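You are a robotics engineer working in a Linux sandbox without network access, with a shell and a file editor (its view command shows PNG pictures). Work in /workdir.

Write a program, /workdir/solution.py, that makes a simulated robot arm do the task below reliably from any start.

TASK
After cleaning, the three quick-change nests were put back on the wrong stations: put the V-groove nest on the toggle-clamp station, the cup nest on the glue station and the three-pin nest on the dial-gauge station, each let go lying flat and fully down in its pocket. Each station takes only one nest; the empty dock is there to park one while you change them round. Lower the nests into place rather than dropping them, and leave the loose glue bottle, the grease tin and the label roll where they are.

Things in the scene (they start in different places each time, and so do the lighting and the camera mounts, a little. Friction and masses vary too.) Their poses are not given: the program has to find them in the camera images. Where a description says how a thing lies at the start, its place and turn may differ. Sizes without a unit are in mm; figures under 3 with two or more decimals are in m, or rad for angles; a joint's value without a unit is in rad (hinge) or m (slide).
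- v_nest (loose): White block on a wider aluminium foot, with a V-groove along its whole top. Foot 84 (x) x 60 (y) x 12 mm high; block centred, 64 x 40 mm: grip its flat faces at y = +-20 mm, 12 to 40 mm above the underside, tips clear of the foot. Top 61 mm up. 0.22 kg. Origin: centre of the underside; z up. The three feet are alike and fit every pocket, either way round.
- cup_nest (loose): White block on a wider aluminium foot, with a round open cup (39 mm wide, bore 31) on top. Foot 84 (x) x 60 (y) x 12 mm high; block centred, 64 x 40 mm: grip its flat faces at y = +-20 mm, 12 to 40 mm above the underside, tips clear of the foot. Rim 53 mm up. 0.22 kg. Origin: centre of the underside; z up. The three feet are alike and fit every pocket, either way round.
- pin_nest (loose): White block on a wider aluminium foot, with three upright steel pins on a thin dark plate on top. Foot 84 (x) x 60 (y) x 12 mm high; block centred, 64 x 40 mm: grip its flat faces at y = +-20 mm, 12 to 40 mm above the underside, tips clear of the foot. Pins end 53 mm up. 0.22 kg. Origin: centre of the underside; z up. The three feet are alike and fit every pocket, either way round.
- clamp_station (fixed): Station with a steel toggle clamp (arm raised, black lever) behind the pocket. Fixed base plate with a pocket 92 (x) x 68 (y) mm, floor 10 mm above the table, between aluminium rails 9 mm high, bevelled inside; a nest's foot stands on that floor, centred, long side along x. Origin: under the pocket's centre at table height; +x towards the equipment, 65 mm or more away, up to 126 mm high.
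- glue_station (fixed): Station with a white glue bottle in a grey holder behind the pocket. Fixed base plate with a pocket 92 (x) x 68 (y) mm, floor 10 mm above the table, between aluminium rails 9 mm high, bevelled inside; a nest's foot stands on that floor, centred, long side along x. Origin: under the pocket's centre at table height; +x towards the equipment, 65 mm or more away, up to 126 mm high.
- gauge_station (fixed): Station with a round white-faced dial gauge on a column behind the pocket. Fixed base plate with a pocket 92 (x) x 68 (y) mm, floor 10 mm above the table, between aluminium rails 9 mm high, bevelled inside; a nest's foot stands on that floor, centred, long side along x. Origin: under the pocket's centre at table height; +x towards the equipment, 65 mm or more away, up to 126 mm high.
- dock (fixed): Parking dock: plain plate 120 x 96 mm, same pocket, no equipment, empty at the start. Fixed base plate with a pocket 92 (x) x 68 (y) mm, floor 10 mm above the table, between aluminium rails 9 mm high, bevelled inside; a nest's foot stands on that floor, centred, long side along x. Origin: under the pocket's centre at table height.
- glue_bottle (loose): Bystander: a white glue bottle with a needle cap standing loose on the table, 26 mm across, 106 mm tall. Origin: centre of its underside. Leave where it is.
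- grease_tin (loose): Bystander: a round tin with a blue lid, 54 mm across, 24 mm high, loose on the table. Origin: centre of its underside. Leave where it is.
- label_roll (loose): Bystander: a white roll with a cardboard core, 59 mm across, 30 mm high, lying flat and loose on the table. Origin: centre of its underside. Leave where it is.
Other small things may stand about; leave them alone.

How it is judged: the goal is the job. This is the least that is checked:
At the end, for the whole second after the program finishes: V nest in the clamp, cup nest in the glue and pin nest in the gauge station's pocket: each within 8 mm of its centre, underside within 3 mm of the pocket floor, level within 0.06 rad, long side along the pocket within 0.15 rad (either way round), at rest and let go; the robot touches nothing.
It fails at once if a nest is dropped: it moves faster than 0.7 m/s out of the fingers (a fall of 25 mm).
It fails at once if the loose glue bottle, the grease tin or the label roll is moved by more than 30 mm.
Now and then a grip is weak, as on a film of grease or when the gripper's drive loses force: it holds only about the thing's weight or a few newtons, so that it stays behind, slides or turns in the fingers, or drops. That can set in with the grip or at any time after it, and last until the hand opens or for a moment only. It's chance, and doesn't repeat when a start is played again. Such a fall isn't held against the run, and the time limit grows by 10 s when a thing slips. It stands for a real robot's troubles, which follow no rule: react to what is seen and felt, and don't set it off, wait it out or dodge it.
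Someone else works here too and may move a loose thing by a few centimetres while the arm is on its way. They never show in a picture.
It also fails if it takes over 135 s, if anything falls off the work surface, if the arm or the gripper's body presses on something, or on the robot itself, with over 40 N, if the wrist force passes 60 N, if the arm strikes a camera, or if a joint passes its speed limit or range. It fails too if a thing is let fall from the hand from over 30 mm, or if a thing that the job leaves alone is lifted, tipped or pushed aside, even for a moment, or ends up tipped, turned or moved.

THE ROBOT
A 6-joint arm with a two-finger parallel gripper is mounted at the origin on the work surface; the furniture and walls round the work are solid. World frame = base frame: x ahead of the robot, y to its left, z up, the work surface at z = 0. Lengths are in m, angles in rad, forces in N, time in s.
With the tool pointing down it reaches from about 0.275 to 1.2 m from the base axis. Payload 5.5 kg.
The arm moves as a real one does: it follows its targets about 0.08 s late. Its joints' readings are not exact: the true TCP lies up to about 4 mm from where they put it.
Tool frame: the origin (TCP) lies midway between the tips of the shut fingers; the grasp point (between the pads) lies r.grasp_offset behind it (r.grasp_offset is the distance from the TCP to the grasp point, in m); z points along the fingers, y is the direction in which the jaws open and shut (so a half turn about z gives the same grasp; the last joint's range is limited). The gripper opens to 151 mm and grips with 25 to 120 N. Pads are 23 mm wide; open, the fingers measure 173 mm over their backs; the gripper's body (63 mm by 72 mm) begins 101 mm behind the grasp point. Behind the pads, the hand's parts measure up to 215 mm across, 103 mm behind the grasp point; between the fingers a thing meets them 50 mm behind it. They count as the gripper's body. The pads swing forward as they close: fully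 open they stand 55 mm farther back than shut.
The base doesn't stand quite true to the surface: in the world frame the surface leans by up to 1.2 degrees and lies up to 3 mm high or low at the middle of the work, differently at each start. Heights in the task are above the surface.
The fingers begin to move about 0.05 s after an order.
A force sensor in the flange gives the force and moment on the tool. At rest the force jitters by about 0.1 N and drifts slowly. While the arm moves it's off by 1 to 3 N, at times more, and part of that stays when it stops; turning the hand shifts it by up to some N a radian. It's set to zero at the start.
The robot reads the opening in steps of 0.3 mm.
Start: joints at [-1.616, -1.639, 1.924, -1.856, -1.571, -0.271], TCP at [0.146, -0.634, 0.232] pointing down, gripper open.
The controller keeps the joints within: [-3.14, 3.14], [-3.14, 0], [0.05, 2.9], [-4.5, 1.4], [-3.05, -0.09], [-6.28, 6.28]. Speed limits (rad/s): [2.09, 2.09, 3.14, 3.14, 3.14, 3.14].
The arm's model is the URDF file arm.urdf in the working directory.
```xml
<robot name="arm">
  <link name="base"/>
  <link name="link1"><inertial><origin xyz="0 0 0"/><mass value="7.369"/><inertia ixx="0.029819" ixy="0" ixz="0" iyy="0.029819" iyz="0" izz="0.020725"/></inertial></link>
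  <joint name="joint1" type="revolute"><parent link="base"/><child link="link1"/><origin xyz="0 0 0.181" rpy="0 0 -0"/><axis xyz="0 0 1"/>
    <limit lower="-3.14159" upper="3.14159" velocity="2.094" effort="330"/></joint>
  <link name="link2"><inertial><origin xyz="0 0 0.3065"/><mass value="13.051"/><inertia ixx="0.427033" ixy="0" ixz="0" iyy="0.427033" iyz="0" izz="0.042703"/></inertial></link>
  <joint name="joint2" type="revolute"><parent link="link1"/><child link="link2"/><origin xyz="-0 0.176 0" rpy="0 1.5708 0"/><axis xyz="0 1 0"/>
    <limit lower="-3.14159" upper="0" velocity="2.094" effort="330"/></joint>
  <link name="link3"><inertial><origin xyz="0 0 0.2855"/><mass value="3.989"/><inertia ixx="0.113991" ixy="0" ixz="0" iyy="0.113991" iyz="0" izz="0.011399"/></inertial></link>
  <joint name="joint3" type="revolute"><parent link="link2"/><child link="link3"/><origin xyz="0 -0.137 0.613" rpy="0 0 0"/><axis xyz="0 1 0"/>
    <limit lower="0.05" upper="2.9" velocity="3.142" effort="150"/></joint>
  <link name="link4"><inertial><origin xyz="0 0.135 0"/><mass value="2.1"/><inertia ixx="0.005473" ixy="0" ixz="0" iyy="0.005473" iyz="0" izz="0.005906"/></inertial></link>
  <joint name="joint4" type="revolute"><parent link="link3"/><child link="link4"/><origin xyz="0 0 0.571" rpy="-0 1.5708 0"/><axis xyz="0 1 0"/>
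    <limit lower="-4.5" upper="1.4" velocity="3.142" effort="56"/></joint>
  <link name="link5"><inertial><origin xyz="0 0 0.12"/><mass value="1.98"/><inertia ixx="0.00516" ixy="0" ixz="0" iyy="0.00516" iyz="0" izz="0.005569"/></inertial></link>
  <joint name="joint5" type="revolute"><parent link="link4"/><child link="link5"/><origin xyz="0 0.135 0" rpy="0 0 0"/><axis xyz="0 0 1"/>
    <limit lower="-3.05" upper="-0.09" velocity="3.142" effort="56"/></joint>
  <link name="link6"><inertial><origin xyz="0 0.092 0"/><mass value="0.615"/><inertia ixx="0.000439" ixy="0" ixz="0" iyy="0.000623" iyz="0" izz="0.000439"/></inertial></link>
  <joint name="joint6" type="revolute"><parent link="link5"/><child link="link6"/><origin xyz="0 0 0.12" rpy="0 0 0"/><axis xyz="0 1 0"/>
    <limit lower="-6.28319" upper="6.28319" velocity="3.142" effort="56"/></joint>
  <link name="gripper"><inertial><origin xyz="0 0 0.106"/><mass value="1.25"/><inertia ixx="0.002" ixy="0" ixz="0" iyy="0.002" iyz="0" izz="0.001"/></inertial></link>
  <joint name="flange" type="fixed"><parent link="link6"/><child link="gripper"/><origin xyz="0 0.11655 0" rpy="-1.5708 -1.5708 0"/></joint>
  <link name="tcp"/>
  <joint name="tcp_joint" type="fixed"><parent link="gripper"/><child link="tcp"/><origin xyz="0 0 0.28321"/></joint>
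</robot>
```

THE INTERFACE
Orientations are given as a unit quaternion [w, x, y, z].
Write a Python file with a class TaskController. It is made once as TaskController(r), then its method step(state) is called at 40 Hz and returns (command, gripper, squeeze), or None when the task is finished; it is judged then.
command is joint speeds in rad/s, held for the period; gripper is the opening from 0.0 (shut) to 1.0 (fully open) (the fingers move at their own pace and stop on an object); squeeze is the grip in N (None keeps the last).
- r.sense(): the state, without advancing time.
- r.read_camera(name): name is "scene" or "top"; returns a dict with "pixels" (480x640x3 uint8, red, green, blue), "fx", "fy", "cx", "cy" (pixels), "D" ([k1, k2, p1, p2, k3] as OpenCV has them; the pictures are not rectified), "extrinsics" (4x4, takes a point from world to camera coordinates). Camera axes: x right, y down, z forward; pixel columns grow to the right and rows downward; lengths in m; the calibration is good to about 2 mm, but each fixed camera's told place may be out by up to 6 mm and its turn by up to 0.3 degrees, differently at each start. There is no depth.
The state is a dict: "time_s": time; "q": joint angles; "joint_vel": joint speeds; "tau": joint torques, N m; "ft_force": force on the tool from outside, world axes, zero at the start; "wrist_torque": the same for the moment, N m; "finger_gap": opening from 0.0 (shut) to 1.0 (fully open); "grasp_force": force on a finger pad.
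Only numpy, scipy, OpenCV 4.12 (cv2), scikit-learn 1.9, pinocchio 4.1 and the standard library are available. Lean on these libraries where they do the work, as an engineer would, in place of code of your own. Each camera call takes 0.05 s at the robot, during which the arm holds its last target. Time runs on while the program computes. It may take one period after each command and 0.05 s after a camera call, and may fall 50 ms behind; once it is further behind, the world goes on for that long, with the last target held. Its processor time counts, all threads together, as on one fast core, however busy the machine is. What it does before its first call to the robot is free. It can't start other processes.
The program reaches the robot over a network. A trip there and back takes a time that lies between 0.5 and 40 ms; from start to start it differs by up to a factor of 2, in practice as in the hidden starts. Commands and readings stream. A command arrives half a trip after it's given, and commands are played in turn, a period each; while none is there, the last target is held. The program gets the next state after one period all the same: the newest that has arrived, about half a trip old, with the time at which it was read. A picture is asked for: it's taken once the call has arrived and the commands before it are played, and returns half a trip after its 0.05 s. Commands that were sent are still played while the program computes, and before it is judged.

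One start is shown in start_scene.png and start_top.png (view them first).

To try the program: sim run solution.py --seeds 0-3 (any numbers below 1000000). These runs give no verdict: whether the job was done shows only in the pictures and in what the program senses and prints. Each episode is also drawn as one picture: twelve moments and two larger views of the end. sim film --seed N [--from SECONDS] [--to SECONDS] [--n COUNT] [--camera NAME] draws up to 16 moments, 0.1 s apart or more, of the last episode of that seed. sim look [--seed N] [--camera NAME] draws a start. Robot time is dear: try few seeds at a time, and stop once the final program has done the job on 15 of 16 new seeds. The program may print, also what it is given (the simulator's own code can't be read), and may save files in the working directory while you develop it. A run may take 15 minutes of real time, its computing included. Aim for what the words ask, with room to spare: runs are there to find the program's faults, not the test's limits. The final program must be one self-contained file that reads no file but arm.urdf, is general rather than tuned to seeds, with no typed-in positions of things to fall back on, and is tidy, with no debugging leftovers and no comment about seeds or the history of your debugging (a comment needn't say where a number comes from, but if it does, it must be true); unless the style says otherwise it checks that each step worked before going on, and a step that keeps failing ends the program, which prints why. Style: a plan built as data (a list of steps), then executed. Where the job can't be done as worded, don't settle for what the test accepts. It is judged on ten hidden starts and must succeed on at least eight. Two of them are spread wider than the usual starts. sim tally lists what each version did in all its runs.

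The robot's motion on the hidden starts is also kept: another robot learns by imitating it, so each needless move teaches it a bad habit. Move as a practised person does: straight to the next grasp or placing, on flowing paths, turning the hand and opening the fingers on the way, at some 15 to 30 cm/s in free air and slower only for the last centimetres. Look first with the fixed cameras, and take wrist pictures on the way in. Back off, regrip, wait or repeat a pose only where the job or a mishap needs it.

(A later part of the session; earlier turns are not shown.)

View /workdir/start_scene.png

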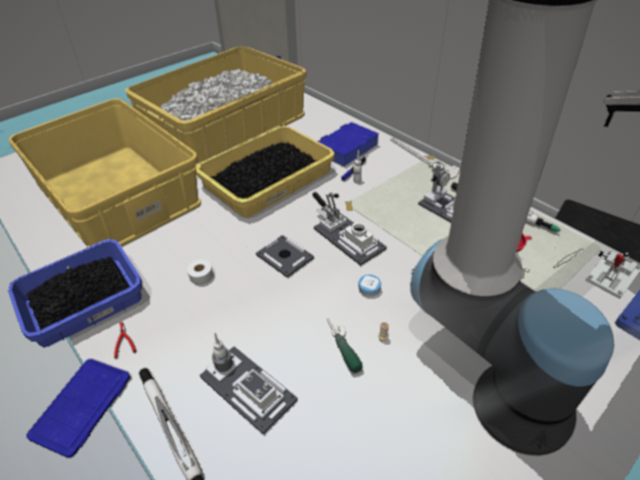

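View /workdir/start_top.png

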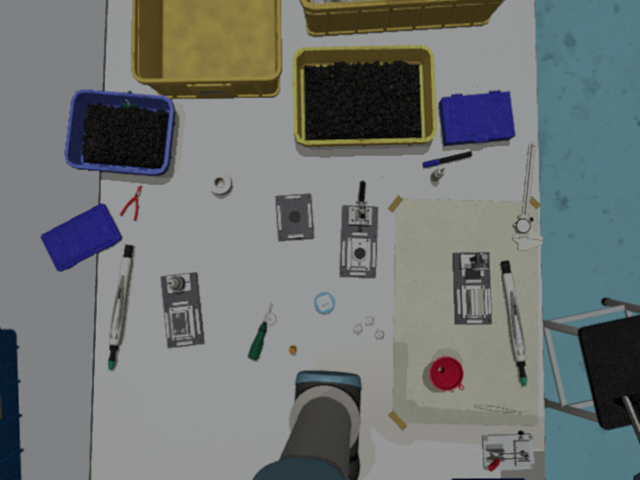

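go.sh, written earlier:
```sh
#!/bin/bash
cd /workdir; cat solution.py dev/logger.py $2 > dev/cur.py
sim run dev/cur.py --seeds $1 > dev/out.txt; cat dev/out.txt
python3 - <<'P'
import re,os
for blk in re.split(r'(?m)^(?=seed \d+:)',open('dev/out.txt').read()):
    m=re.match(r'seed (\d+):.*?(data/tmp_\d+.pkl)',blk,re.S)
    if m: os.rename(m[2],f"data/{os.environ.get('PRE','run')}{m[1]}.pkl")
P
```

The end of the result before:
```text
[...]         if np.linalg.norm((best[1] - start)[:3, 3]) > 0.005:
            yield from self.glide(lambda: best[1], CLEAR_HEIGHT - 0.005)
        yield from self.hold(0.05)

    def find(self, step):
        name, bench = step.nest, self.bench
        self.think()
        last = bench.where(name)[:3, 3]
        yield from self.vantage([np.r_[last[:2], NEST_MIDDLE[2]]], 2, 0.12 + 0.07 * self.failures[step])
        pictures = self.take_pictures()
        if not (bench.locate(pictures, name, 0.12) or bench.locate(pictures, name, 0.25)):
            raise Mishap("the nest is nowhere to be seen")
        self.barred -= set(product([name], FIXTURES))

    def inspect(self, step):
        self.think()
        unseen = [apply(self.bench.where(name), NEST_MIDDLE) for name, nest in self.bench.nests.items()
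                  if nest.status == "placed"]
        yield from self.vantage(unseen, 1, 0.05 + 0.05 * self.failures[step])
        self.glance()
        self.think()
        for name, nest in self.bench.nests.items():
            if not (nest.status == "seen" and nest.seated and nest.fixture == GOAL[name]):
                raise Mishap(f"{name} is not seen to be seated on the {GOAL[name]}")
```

```bash
cd /workdir; PYTHONPATH=dev python3 - <<'E'
from ed import *
rep('''    def holding(self):
        return abs(self.opening - self.transfer.grasp.width) < 0.006

''','')
between("        for _ in range(round(2.0 / DT)):\n            force","    def choose_transfer",'''        shut_for = 0.0
        for _ in range(round(2.0 / DT)):
            force = self.forces[-1] - zero
            if shut_for > (0.0 if self.state["grasp_force"] > 0.7 * SQUEEZE else 0.2):
                break
            if self.gap < width - 0.002:
                self.gap, shut_for = 0.0, shut_for + DT
            elif self.opening < self.gap + 0.012 and np.linalg.norm(force[:2]) < TOUCH:
                self.gap -= 0.05 * DT
            yield self.give_way(force, min(TOUCH - force[2], 0) / 2200)
        self.gap = 0.0

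''')
rep('''    def feels_slip(self):
''','''    def fingers_empty(self):
        """Whether the pads have pressed on nothing for a moment; notes when they last held something."""
        if self.state["grasp_force"] > 0.3 and self.opening > 0.010:
            self.transfer.last_held = self.state
        return self.state["time_s"] - self.transfer.last_held["time_s"] > 0.09

    def feels_slip(self):
        """A nest that shifts changes the pads' force, or lets them close a little further."""
''')
rep('''    def carried(self, name):
        return self.true_hand(np.array(self.state["q"]))''','''    def carried(self, name, state):
        """The pose of the held nest."""
        return self.true_hand(np.array(state["q"]))''')
rep('''    q: np.ndarray = None    # joints when the fingers had closed
    opening: float = None   # and the fingers' gap
''','''    closed: dict = None     # the robot's state when the fingers had closed
    last_held: dict = None  # and when they last pressed on the nest
''')
rep("self.true_hand(self.transfer.q))",'self.true_hand(np.array(self.transfer.closed["q"])))')
rep('''        return abs(self.state["grasp_force"] / SQUEEZE - 1.03) > 0.08 or self.opening < self.transfer.opening - 0.0008''','''        return (abs(self.state["grasp_force"] / SQUEEZE - 1.03) > 0.08
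                or self.opening < self.transfer.closed["finger_gap"] * FULL_GAP - 0.0008)''')
rep('''        if not self.holding():
            yield from self.open_fingers()''','''        if abs(self.opening - transfer.grasp.width) > 0.006:
            yield from self.open_fingers()''')
rep('''        transfer.q, transfer.opening = np.array(self.state["q"]), self.opening''','''        transfer.closed = transfer.last_held = self.state''')
rep("self.carried(name)[2, 3] >","self.carried(name, self.state)[2, 3] >")
rep("return not self.holding() or left","return self.fingers_empty() or left")
rep("        if not self.holding():\n","        if self.fingers_empty():\n")
rep("left_at = self.carried(name)","left_at = self.carried(name, self.transfer.last_held)")
rep("@ self.carried(name))","@ self.carried(name, self.state))")
rep("        self.state = state\n        self.forces","        self.state = dict(state, q=np.array(state[\"q\"]))\n        self.forces")
import ed
ed.s=ed.s.replace('np.array(self.state["q"])','self.state["q"]').replace('np.array(self.transfer.closed["q"])','self.transfer.closed["q"]').replace('self.true_hand(np.array(state["q"]))','self.true_hand(state["q"])')
rep("            self.failed_grasps[name, transfer.grasp.across_ends] += not nests[name].seated\n","            if not nests[name].seated:\n                self.failed_grasps[name, transfer.grasp.across_ends] += 1\n")
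rep('''            awkward = (2 * abs(grasp.lean) + lean(ends[0]) + 2 * grasp.across_ends
                       + 0.3 * np.linalg.norm(difference(*ends)[3:]) + 6 * self.failed_grasps[step.nest, grasp.across_ends])''','''            awkward = (2 * abs(grasp.lean) + lean(ends[0]) + 0.3 * np.linalg.norm(difference(*ends)[3:])
                       + 2 * grasp.across_ends + 6 * self.failed_grasps[step.nest, grasp.across_ends])''')
rep('''        if self.update(lambda state: centre_and_slant(self.project(camera, apply(self.fixture(name, state), marks), state)),
                       (self.CAMERA[camera.name], self.TABLE, self.FIXTURE[name]),''','''        if self.update(predict, (self.CAMERA[camera.name], self.TABLE, self.FIXTURE[name]),''')
rep('''        seen = camera.project(apply(place, marks))''','''        def predict(state):
            return centre_and_slant(self.project(camera, apply(self.fixture(name, state), marks), state))

        seen = camera.project(apply(place, marks))''')
rep("    def pick(self, step):\n",'    def pick(self, step):\n        """Go down round the nest and close on it."""\n')
rep("    def place(self, step):\n",'    def place(self, step):\n        """Carry the nest over, lower it into the pocket and let go; later pictures check how it sits."""\n')
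rep("    def find(self, step):\n",'    def find(self, step):\n        """Move out of the cameras\' way and search for a lost nest."""\n')
rep("    def inspect(self, step):\n",'    def inspect(self, step):\n        """Lift the hand clear and see that every nest sits on its own station."""\n')
rep("        faces.sort" if False else "    faces.sort(key=lambda face: face[0])\n","    faces.sort(key=lambda face: face[0])    # painted from the bottom up, and from far to near\n")
rep("    def nearer_way(self, aim, start):","    @staticmethod\n    def nearer_way(aim, start):")
rep("    def hold(self, seconds):","    @staticmethod\n    def hold(seconds):")
rep("product_ = (image","overlap = (image");rep("correlation = product_ /","correlation = overlap /")
rep('''fft.irfft2(
            [*(self''','''fft.irfft2(
            [*(self''')
done()
l=open('/workdir/dev/logger.py').read()
i=l.index("def _rep");j=l.index("class TaskController")
l=l[:i]+l[j:]
i=l.index("    def note_landing");j=l.index("    def step")
l=l[:i]+'''    def press_home(s,name,floor):
        yield from super().press_home(name,floor)
        print(f"  {s.state['time_s']:.1f} {s.tag} at {(np.linalg.inv(floor)@s.carried(name,s.state))[:3,3]*1000}")
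'''+l[j:]
open('/workdir/dev/logger.py','w').write(l)
E
awk 'length>120{print FILENAME": "FNR}' solution.py; wc -l solution.py; sed -n 345,700p solution.py
```

```bash
cd /workdir; dev/go.sh 10 | grep -v drawn;  PRE=drop dev/go.sh 24-25 dev/drop.py | grep -v "drawn"; python3 dev/plot.py run10 0 34
```

View /workdir/pics/a.png

```text
solution.py: 961
1382 solution.py
        corners = ((camera.project(apply(place, shape.points)) - (u, v) + 0.5) * SUPERSAMPLE - 0.5) * 16
        corners = np.round(corners).astype(np.int32)
        lift = 0.0 if name not in GOAL else SEAT[2, 3] if eye[2] > 0 else 0.080
        levels = np.round(lift + np.sign(eye[2]) * shape.levels[shown], 4)
        nearness = -np.linalg.norm(shape.centres[shown] - eye, axis=1)
        normals, tones = shape.normals[shown] @ place[:3, :3].T, shape.tones[shown, None]
        faces += zip(zip(levels, shape.solid[shown], nearness),
                     (corners[shape.starts[i]:shape.ends[i]] for i in shown),
                     (110 * tones * np.c_[np.ones(len(shown)), normals[:, 2].clip(0), 1 + normals[:, :2]]).tolist())
    faces.sort(key=lambda face: face[0])    # painted from the bottom up, and from far to near
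    canvas = np.zeros((height * SUPERSAMPLE, width * SUPERSAMPLE, 4), np.uint8)
    for _, corners, values in faces:
        cv2.fillConvexPoly(canvas, corners, values, cv2.LINE_8, 4)
    covered = cv2.compare(cv2.extractChannel(canvas, 0), 0, cv2.CMP_GT)
    layers, cover = (cv2.resize(image, (width, height), interpolation=cv2.INTER_AREA) / np.float32(scale)
                     for image, scale in ((canvas, 110), (covered, 255)))
    layers[..., 2:] -= layers[..., :1]
    return cv2.GaussianBlur(np.dstack([layers, cover, 1 - cover]), (5, 5), LENS_BLUR)


class Patch:
    """The part of a picture round a body, to compare drawings with."""

    def __init__(self, picture, body, scenery=(), margin=3):
        self.camera, self.scenery = picture.camera, list(scenery)
        outline = self.camera.project(apply(body[1], SHAPES[body[0]].points))
        limit = self.camera.size[::-1]
        low = np.clip(outline.min(0) - margin - 6, 0, np.subtract(limit, 8)).astype(int)
        high = np.clip(outline.max(0) + margin + 7, low + 8, limit).astype(int)
        self.window = (*low, *(high - low))
        cut = np.s_[low[1]:high[1], low[0]:high[0]]
        self.grey = picture.grey[cut]
        self.detail = detail(self.grey)
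        hull = cv2.convexHull(np.round(outline - low).astype(np.int32))
        mask = cv2.fillConvexPoly(np.zeros(self.grey.shape, np.uint8), hull, 1)
        mask = cv2.dilate(mask, np.ones((2 * margin + 1,) * 2, np.uint8)) > 0
        self.mask = mask & picture.free[cut]
        self.seen = self.mask.sum() / max(mask.sum(), cv2.contourArea(hull), 1)
        self.change = picture.change[cut][self.mask]
        self.light = USUAL_LIGHT

    def misfit(self, bodies, relight=True):
        """Picture minus drawing, with the lighting fitted anew or as it was last."""
        layers = draw(self.camera, self.window, self.scenery + bodies)
        if relight:
            a, b = layers[self.mask].astype(float), self.grey[self.mask]
            usual = USUAL_LIGHT * b.mean() / (a @ USUAL_LIGHT).mean()
            stiffness = 0.002 * len(b)
            self.light = np.float32(np.linalg.solve(a.T @ a + stiffness * np.eye(6), a.T @ b + stiffness * usual))
        return (self.detail - detail(layers @ self.light))[self.mask]


def cost(misfit):
    return np.log1p((misfit / OUTLIER) ** 2).sum()


def match(patches, bodies):
    """Share of the patches' contrast that the bodies explain."""
    left = sum(cost(patch.misfit(bodies)) for patch in patches)
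    return 1 - left / sum(cost(patch.detail[patch.mask]) for patch in patches)


def gain(patches, body):
    """How much better the patches are explained with the body, leaving out clutter that was there before."""
    total = 0.0
    for patch in patches:
        without = patch.misfit([])
        counted = patch.change > 0.5 * np.abs(without) - 0.02
        total += cost(without[counted]) - cost(patch.misfit([body])[counted])
    return total


LEAST_GAIN = 200        # for a nest to count as found
PROBES = np.diag([0.001, 0.001, 0.001, 0.03, 0.03, 0.02])
FLAT, FREE = PROBES[[0, 1, 5]], PROBES


def fit(patches, body, probes, rounds, riders=()):
    """Move a body along the probes until it fits the patches best (Gauss-Newton), and return its pose.

    Like the other jobs it yields after each drawing, so that it can run while the arm moves.
    """
    name, place = body

    def misfit(where, relight):
        bodies = [(name, where)] + [(rider, where @ offset) for rider, offset in riders]
        return np.concatenate([patch.misfit(bodies, relight) for patch in patches])

    for _ in range(rounds):
        now = misfit(place, True)
        slopes = []
        for probe in probes:
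            yield
            slopes.append(misfit(displaced(place, probe), False) - now)
        weighted = np.array(slopes) / (1 + (now / OUTLIER) ** 2)
        step = np.linalg.solve(weighted @ np.transpose(slopes) + 0.002 * np.eye(len(probes)), -weighted @ now)
        place = displaced(place, np.clip(1.3 * step, -4, 4) @ probes)
        yield
        if np.abs(step).max() < 0.12:
            break
    return place


class PocketFinder:
    """Finds four bright rails on a dark plate in the top picture, anywhere ahead of the robot."""

    CELL, SIZE, CORNER = 0.004, (216, 360), (0.15, -0.72)
    YAWS = np.radians(np.arange(-90, 90, 7.5))

    def __init__(self):
        fine = np.arange(-82, 83) * self.CELL / 5 / MM
        x, y = np.abs(np.meshgrid(fine, fine, indexing="ij"))
        bright = ((x > 48) & (x < 56) & (y < 21)) | ((y > 36) & (y < 44) & (x < 33)) | (y > 48)
        used = ((x > 44) | (y > 33)) & (x < 60) & (y < 56)
        fine = np.dstack([cv2.GaussianBlur(np.float32(bright), (0, 0), 2), np.float32(used)])
        kernels = []
        for yaw in self.YAWS:
            turned = cv2.warpAffine(fine, cv2.getRotationMatrix2D((82, 82), np.degrees(yaw), 1), (165, 165))
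            pattern, weight = cv2.split(cv2.resize(turned, (33, 33), interpolation=cv2.INTER_AREA))
            weight /= weight.sum()
            pattern -= (pattern * weight).sum()
            kernels.append((weight, weight * pattern / np.sqrt((pattern ** 2 * weight).sum())))
        self.weights, self.patterns = np.conj(fft.rfft2(np.array(kernels), self.SIZE)).swapaxes(0, 1)

    def candidates(self, picture, count):
        xs, ys = (start + self.CELL * np.arange(size) for start, size in zip(self.CORNER, self.SIZE))
        grid = np.stack(np.meshgrid(xs, ys, [0.015], indexing="ij"), -1)[:, :, 0]
        plan = np.log(12 + cv2.remap(picture.grey, np.float32(picture.camera.project(grid)), None,
                                     cv2.INTER_LINEAR, borderMode=cv2.BORDER_REPLICATE))
        plan -= plan.mean()
        spectrum = fft.rfft2(plan)
        spread = fft.irfft2(fft.rfft2(plan ** 2) * self.weights) - fft.irfft2(spectrum * self.weights) ** 2
        scores = (fft.irfft2(spectrum * self.patterns) / np.sqrt(np.maximum(spread, 0) + 0.005))[:, :-32, :-32]
        best, found = scores.max(0), []
        for _ in range(count):
            i, j = np.unravel_index(best.argmax(), best.shape)
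            found.append(pose((xs[i + 16], ys[j + 16], 0), (0, 0, self.YAWS[scores[:, i, j].argmax()])))
            cv2.circle(best, (int(j), int(i)), round(0.08 / self.CELL), -1, -1)
        return found


def cap_edges(picture, outline):
    """Outward normals round a blue cap and how far beyond its expected outline its edge lies, in pixels."""
    normals = ring(1, 48)[:, :2]
    rim = outline[(outline @ normals.T).argmax(0)]
    reach = np.arange(-12, 12.1, 0.5)
    u, v = np.moveaxis(rim[:, None] + reach[:, None] * normals[:, None], -1, 0)
    red, green, blue = (map_coordinates(picture.pixels[..., i], [v, u], float, order=1, cval=np.nan) for i in range(3))
    blueness = 2 * blue - red - green
    inside, outside = blueness[:, :-8], blueness[:, 8:]
    fall = np.nan_to_num(blueness[:, 3:-5] - blueness[:, 5:-3])
    likely = (inside > 25) & (inside < 1.2 * blue[:, :-8]) & (outside < 0.4 * inside)
    peak = np.clip(np.where(likely, fall, 0).argmax(1), 1, fall.shape[1] - 2)
    before, top, after = (fall[np.arange(len(peak)), peak + i] for i in (-1, 0, 1))
    good = likely[np.arange(len(peak)), peak] & (top > 8) & (top >= before) & (top > after)
    between = (after - before)[good] / (2 * (2 * top - before - after)[good])
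    return normals[good], reach[peak[good] + 4] + 0.5 * between


def cap_shift(picture, outline):
    """How far a cap lies from its expected outline, with the covariance; None if it isn't clearly seen."""
    normals, beyond = cap_edges(picture, outline)
    if len(beyond) < 20:
        return None
    shift = np.zeros(2)
    for tolerance in (8, 4, 2, 1, 0.7, 0.7):
        weighted = normals.T / (1 + ((beyond - normals @ shift) / tolerance) ** 4)
        shift = np.linalg.solve(weighted @ normals + 1e-3 * np.eye(2), weighted @ beyond)
    if (np.abs(beyond - normals @ shift) < 0.8).sum() < 18:
        return None
    return shift, 0.3 ** 2 * np.eye(2) + 0.6 ** 2 * np.linalg.inv(weighted @ normals)


def resting_poses():
    """The ways a nest can lie on a flat surface, its middle above the origin."""
    corners = SHAPES["pin_nest"].points
    for turn, spread in (((0, 0, 0), 180), ((1.85, 0, 0), 360), ((0, 1.85, 0), 360), ((np.pi, 0, 0), 180)):
        for yaw in np.radians(np.arange(0, spread, 15)):
            place = pose(turn=(0, 0, yaw)) @ pose(turn=turn)
            place[:3, 3] = *-apply(place, NEST_MIDDLE)[:2], -apply(place, corners)[:, 2].min()
            yield place


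class Neighbourhood:
    """A picture round a point on the table, in which to look for a nest at many shifts at once."""

    def __init__(self, picture, centre, shifts, scenery):
        self.camera = camera = picture.camera
        middle = camera.project(centre + NEST_MIDDLE)
        moves = camera.project(centre + NEST_MIDDLE + shifts) - middle
        half = round(0.065 * camera.focal[0] / np.linalg.norm(centre - camera.position))
        reach = int(np.abs(moves).max()) + 1
        u, v = np.round(middle).astype(int)
        side = 2 * (half + reach) + 1
        self.window = (u - half, v - half, 2 * half + 1, 2 * half + 1)
        self.cells = tuple(np.round(moves + reach).astype(int).T[::-1])
        self.free = map_coordinates(picture.free, (middle + moves).T[::-1], order=0)
        self.size = (fft.next_fast_len(side, True),) * 2
        grey = cv2.getRectSubPix(picture.grey, (side, side), (float(u), float(v)))
        known = detail(draw(camera, (u - half - reach, v - half - reach, side, side), scenery) @ camera.light)
        strange = np.abs(detail(grey) - known) > 0.04 + 0.7 * cv2.dilate(np.abs(known), None)
        strange &= cv2.getRectSubPix(picture.change, (side, side), (float(u), float(v))) > 0.03
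        log = np.log(12 + grey)
        log -= log.mean()
        self.spectra = fft.rfft2([log, log ** 2, np.float32(strange)], self.size)

    def likeness(self, body):
        """For each shift, the correlation with the body's drawing, where the scenery doesn't explain the picture."""
        layers = draw(self.camera, self.window, [body])
        weight = np.float32(layers[..., 4] > 0.6)
        weight /= weight.sum()
        pattern = np.log(12 + np.maximum(layers @ self.camera.light, 0))
        pattern -= (pattern * weight).sum()
        kernels = np.conj(fft.rfft2([weight, weight * pattern / np.sqrt((pattern ** 2 * weight).sum())], self.size))
        mean, square, strange, overlap = (image[self.cells] for image in fft.irfft2(
            [*(self.spectra * kernels[0]), self.spectra[0] * kernels[1]], self.size))
        correlation = overlap / np.sqrt(np.maximum(square - mean ** 2, 0) + 0.002)
        return self.free * (correlation + 0.5) * np.minimum(strange / 0.25, 1)


def likely_poses(pictures, name, centre, radius, scenery, count):
    """The upright and the toppled poses near a point on the table at which the pictures look most like the nest."""
    line = np.arange(-radius, radius, 0.003)
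    shifts = np.stack(np.meshgrid(line, line, [0.0, 0.008], indexing="ij"), -1).reshape(-1, 3)
    views = [Neighbourhood(picture, centre, shifts, scenery) for picture in pictures]
    found = []
    for rest in resting_poses():
        scores = sum(view.likeness((name, pose(centre) @ rest)) for view in views)
        for _ in range(2):
            best = scores.argmax()
            found.append((scores[best], pose(centre + shifts[best]) @ rest))
            scores[np.abs(shifts - shifts[best]).max(1) < 0.03] = -np.inf
    found.sort(key=lambda option: -option[0])
    upright = [place for _, place in found if tilt(place) < 0.1]
    return upright[:count] + [place for _, place in found if tilt(place) > 0.1][:count]


# ------------------------------------------------- what is where

class Survey:
    """Kalman filter over the errors of cameras and joints, the table's plane and the fixtures' places."""

    CAMERA = {"top": np.s_[0:6], "scene": np.s_[6:12]}
    JOINTS, TABLE = np.s_[12:18], np.s_[18:21]
    FIXTURE = {name: np.s_[21 + 3 * i:24 + 3 * i] for i, name in enumerate(FIXTURES)}
    SPREAD = np.r_[([0.003] * 3 + [0.0025] * 3) * 2, [0.001] * 6, 0.002, 0.01, 0.01, [0.03, 0.03, 0.1] * 4]

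    def __init__(self, arm, cameras, rough):
        self.arm, self.cameras = arm, cameras
        self.middle = np.mean([place[:3, 3] for place in rough.values()], 0)
        self.state, self.covariance = np.zeros(len(self.SPREAD)), np.diag(self.SPREAD ** 2)
        self.state[self.JOINTS] = JOINT_ERROR
        for name, place in rough.items():
            self.state[self.FIXTURE[name]] = *(place[:2, 3] - self.middle[:2]), heading(place)
        self.sighted = set()

    @property
    def joint_error(self):
        return self.state[self.JOINTS]

    def table(self, state=None):
        height, *lean = (self.state if state is None else state)[self.TABLE]
        return pose(self.middle + (0, 0, height), (*lean, 0))

    def on_table(self, place):
        """The pose flat on the table below the given one."""
        local = np.linalg.inv(self.table()) @ place
        return self.table() @ pose((*local[:2, 3], 0), (0, 0, heading(local)))

    def fixture(self, name, state=None):
        x, y, yaw = (self.state if state is None else state)[self.FIXTURE[name]]
        return self.table(state) @ pose((x, y, 0), (0, 0, yaw))

    def project(self, camera, points, state):
        error = state[self.CAMERA[camera.name]]
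        return camera.project(points, camera.told @ pose(error[:3], error[3:]))

    def update(self, predict, involved, measured, noise):
        """Take in a measurement unless it is far from what was expected."""
        expected = predict(self.state)
        slopes = np.zeros((len(expected), len(self.state)))
        for i in np.r_[involved]:
            slopes[:, i] = (predict(self.state + 1e-5 * (np.arange(len(self.state)) == i)) - expected) / 1e-5
        surprise = measured - expected
        weight = np.linalg.inv(slopes @ self.covariance @ slopes.T + noise)
        if surprise @ weight @ surprise > 25:
            return False
        blend = self.covariance @ slopes.T @ weight
        self.state = self.state + blend @ surprise
        self.covariance = self.covariance - blend @ slopes @ self.covariance
        for name, camera in self.cameras.items():
            camera.pose = camera.told @ pose(*np.split(self.state[self.CAMERA[name]], 2))
        return True

    def see_fixture(self, camera, name, place):
        middle = 0.0 if name == "dock" else 0.025
        marks = np.array([[middle - 0.03, 0, 0.015], [middle + 0.03, 0, 0.015]])

        def centre_and_slant(ends):
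            return np.r_[ends.mean(0), direction @ (ends[1] - ends[0])]

        def predict(state):
            return centre_and_slant(self.project(camera, apply(self.fixture(name, state), marks), state))

        seen = camera.project(apply(place, marks))
        direction = unit(seen[1] - seen[0])[::-1] * (1, -1)
        if self.update(predict, (self.CAMERA[camera.name], self.TABLE, self.FIXTURE[name]),
                       centre_and_slant(seen), np.diag([0.25, 0.25, 0.2]) ** 2):
            self.sighted.add((camera.name, name))

    def see_caps(self, picture):
        camera = picture.camera
        for joint, frame, points in CAPS:
            def outline(state, part=points):
                place = self.arm.link(picture.q + state[self.JOINTS], joint) @ frame
                return self.project(camera, apply(place, part), state)

            centre = points.mean(0)
            key = (camera.name, joint, *np.round(outline(self.state, centre) / 30))
            found = None if key in self.sighted else cap_shift(picture, outline(self.state))
            yield
            if found and self.update(lambda state: outline(state, centre), (self.CAMERA[camera.name], self.JOINTS),
                                     outline(self.state, centre) + found[0], found[1]):
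                self.sighted.add(key)
            yield


@dataclass
class Nest:
    """Where a nest is, relative to the nearest fixture."""
    fixture: str
    offset: np.ndarray
    status: str = "seen"        # "seen", "placed" (not seen since), "held" or "lost"

    @property
    def known(self):
        return self.status in ("seen", "placed")

    @property
    def seated(self):
        x, y, z = np.abs(self.offset[:3, 3] - SEAT[:3, 3])
        return max(x, y) < 0.0055 and z < 0.004 and tilt(self.offset) < 0.07 and abs(self.offset[1, 0]) < 0.12


class Workbench:
    """The fixtures and the nests, kept up to date from pictures."""

    def __init__(self, arm, finder, pictures):
        top = pictures[0]
        rough, loads = self.identify(top, finder.candidates(top, 7))
        self.survey = Survey(arm, {picture.camera.name: picture.camera for picture in pictures}, rough)
        self.nests = {nest: Nest(fixture, SEAT) for nest, fixture in loads.items()}
        finish(self.digest(pictures, list(GOAL)))
        for fixture in FIXTURES:
            if not any((camera, fixture) in self.survey.sighted for camera in CAMERAS):
                raise GiveUp(f"the {fixture} cannot be made out in the pictures")
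```

```text
seed 10: ran (33.43 s, 0.33 s of it while the program computed)
  peaks (forces smoothed over 0.04 s; joint_speed as a share of its limit): {'wrist_N': 14.78, 'joint_speed': 0.4}
  printed:
    plan: pick cup_nest; place cup_nest dock; pick v_nest; place v_nest clamp_station; pick pin_nest; place pin_nest gauge_station; pick cup_nest; place cup_nest glue_station; inspect
      8.6 place cup_nest dock at [-0.  -0.  -0.2]
      14.7 place v_nest clamp_station at [-0.2  0.   0.2]
      20.5 place pin_nest gauge_station at [-0.2  0.1 -0.2]
    24.7 s, place cup_nest glue_station: the nest stayed behind
    plan: pick cup_nest; place cup_nest glue_station; inspect
      30.7 place cup_nest glue_station at [-0.1  0.  -0.2]
    done: each nest is seated on its station
    data/tmp_1799223505924.pkl {'v_nest': 'cla [1.1 2.4]', 'pin_nest': 'gau [0.7 1.5]', 'cup_nest': 'glu [-0.7  1.8]'}
1 run
seed 24: ran (33.09 s, 2.17 s of it while the program computed)
  peaks (forces smoothed over 0.04 s; joint_speed as a share of its limit): {'wrist_N': 15.6, 'joint_speed': 0.31}
  printed:
    plan: pick cup_nest; place cup_nest dock; pick v_nest; place v_nest clamp_station; pick pin_nest; place pin_nest gauge_station; pick cup_nest; place cup_nest glue_station; inspect
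      INJECT 4.6 place cup_nest dock at 0.15 [ 454.4 -268.8  153.7]
    5.0 s, place cup_nest dock: the nest slipped out of the fingers
    plan: find cup_nest
    plan: pick v_nest; place v_nest clamp_station; pick pin_nest; place pin_nest gauge_station; pick cup_nest; place cup_nest glue_station; inspect
      15.8 place v_nest clamp_station at [-0.1  0.3 -2.1]
      22.7 place pin_nest gauge_station at [-0.1  0.  -0.3]
      30.4 place cup_nest glue_station at [-0.1  0.1  0.6]
    done: each nest is seated on its station
    data/tmp_1799223643754.pkl {'cup_nest': 'glu [1.1 0.2]', 'pin_nest': 'gau [0.7 0.4]', 'v_nest': 'cla [1.  0.8]'}
seed 25: ran (31.89 s, 1.4 s of it while the program computed)
  peaks (forces smoothed over 0.04 s; joint_speed as a share of its limit): {'wrist_N': 22.41, 'joint_speed': 0.62}
  printed:
    plan: pick v_nest; place v_nest dock; pick pin_nest; place pin_nest gauge_station; pick cup_nest; place cup_nest glue_station; pick v_nest; place v_nest clamp_station; inspect
      INJECT 5.7 place v_nest dock at 0.66 [390.6  40.1 165.7]
    6.0 s, place v_nest dock: the nest slipped out of the fingers
    plan: find v_nest
    plan: pick pin_nest; place pin_nest gauge_station; pick cup_nest; place cup_nest glue_station; pick v_nest; place v_nest clamp_station; inspect
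      14.9 place pin_nest gauge_station at [ 0.5 -0.9  3.2]
      21.2 place cup_nest glue_station at [ 0.6 -0.6  6.8]
      29.1 place v_nest clamp_station at [ 0.6 -0.2  3.7]
    done: each nest is seated on its station
    data/tmp_1799223691577.pkl {'v_nest': 'cla [-1.8  1.4]', 'cup_nest': 'glu [ 0.7 -0.8]', 'pin_nest': 'gau [ 1.6 -1.9]'}
2 run
```

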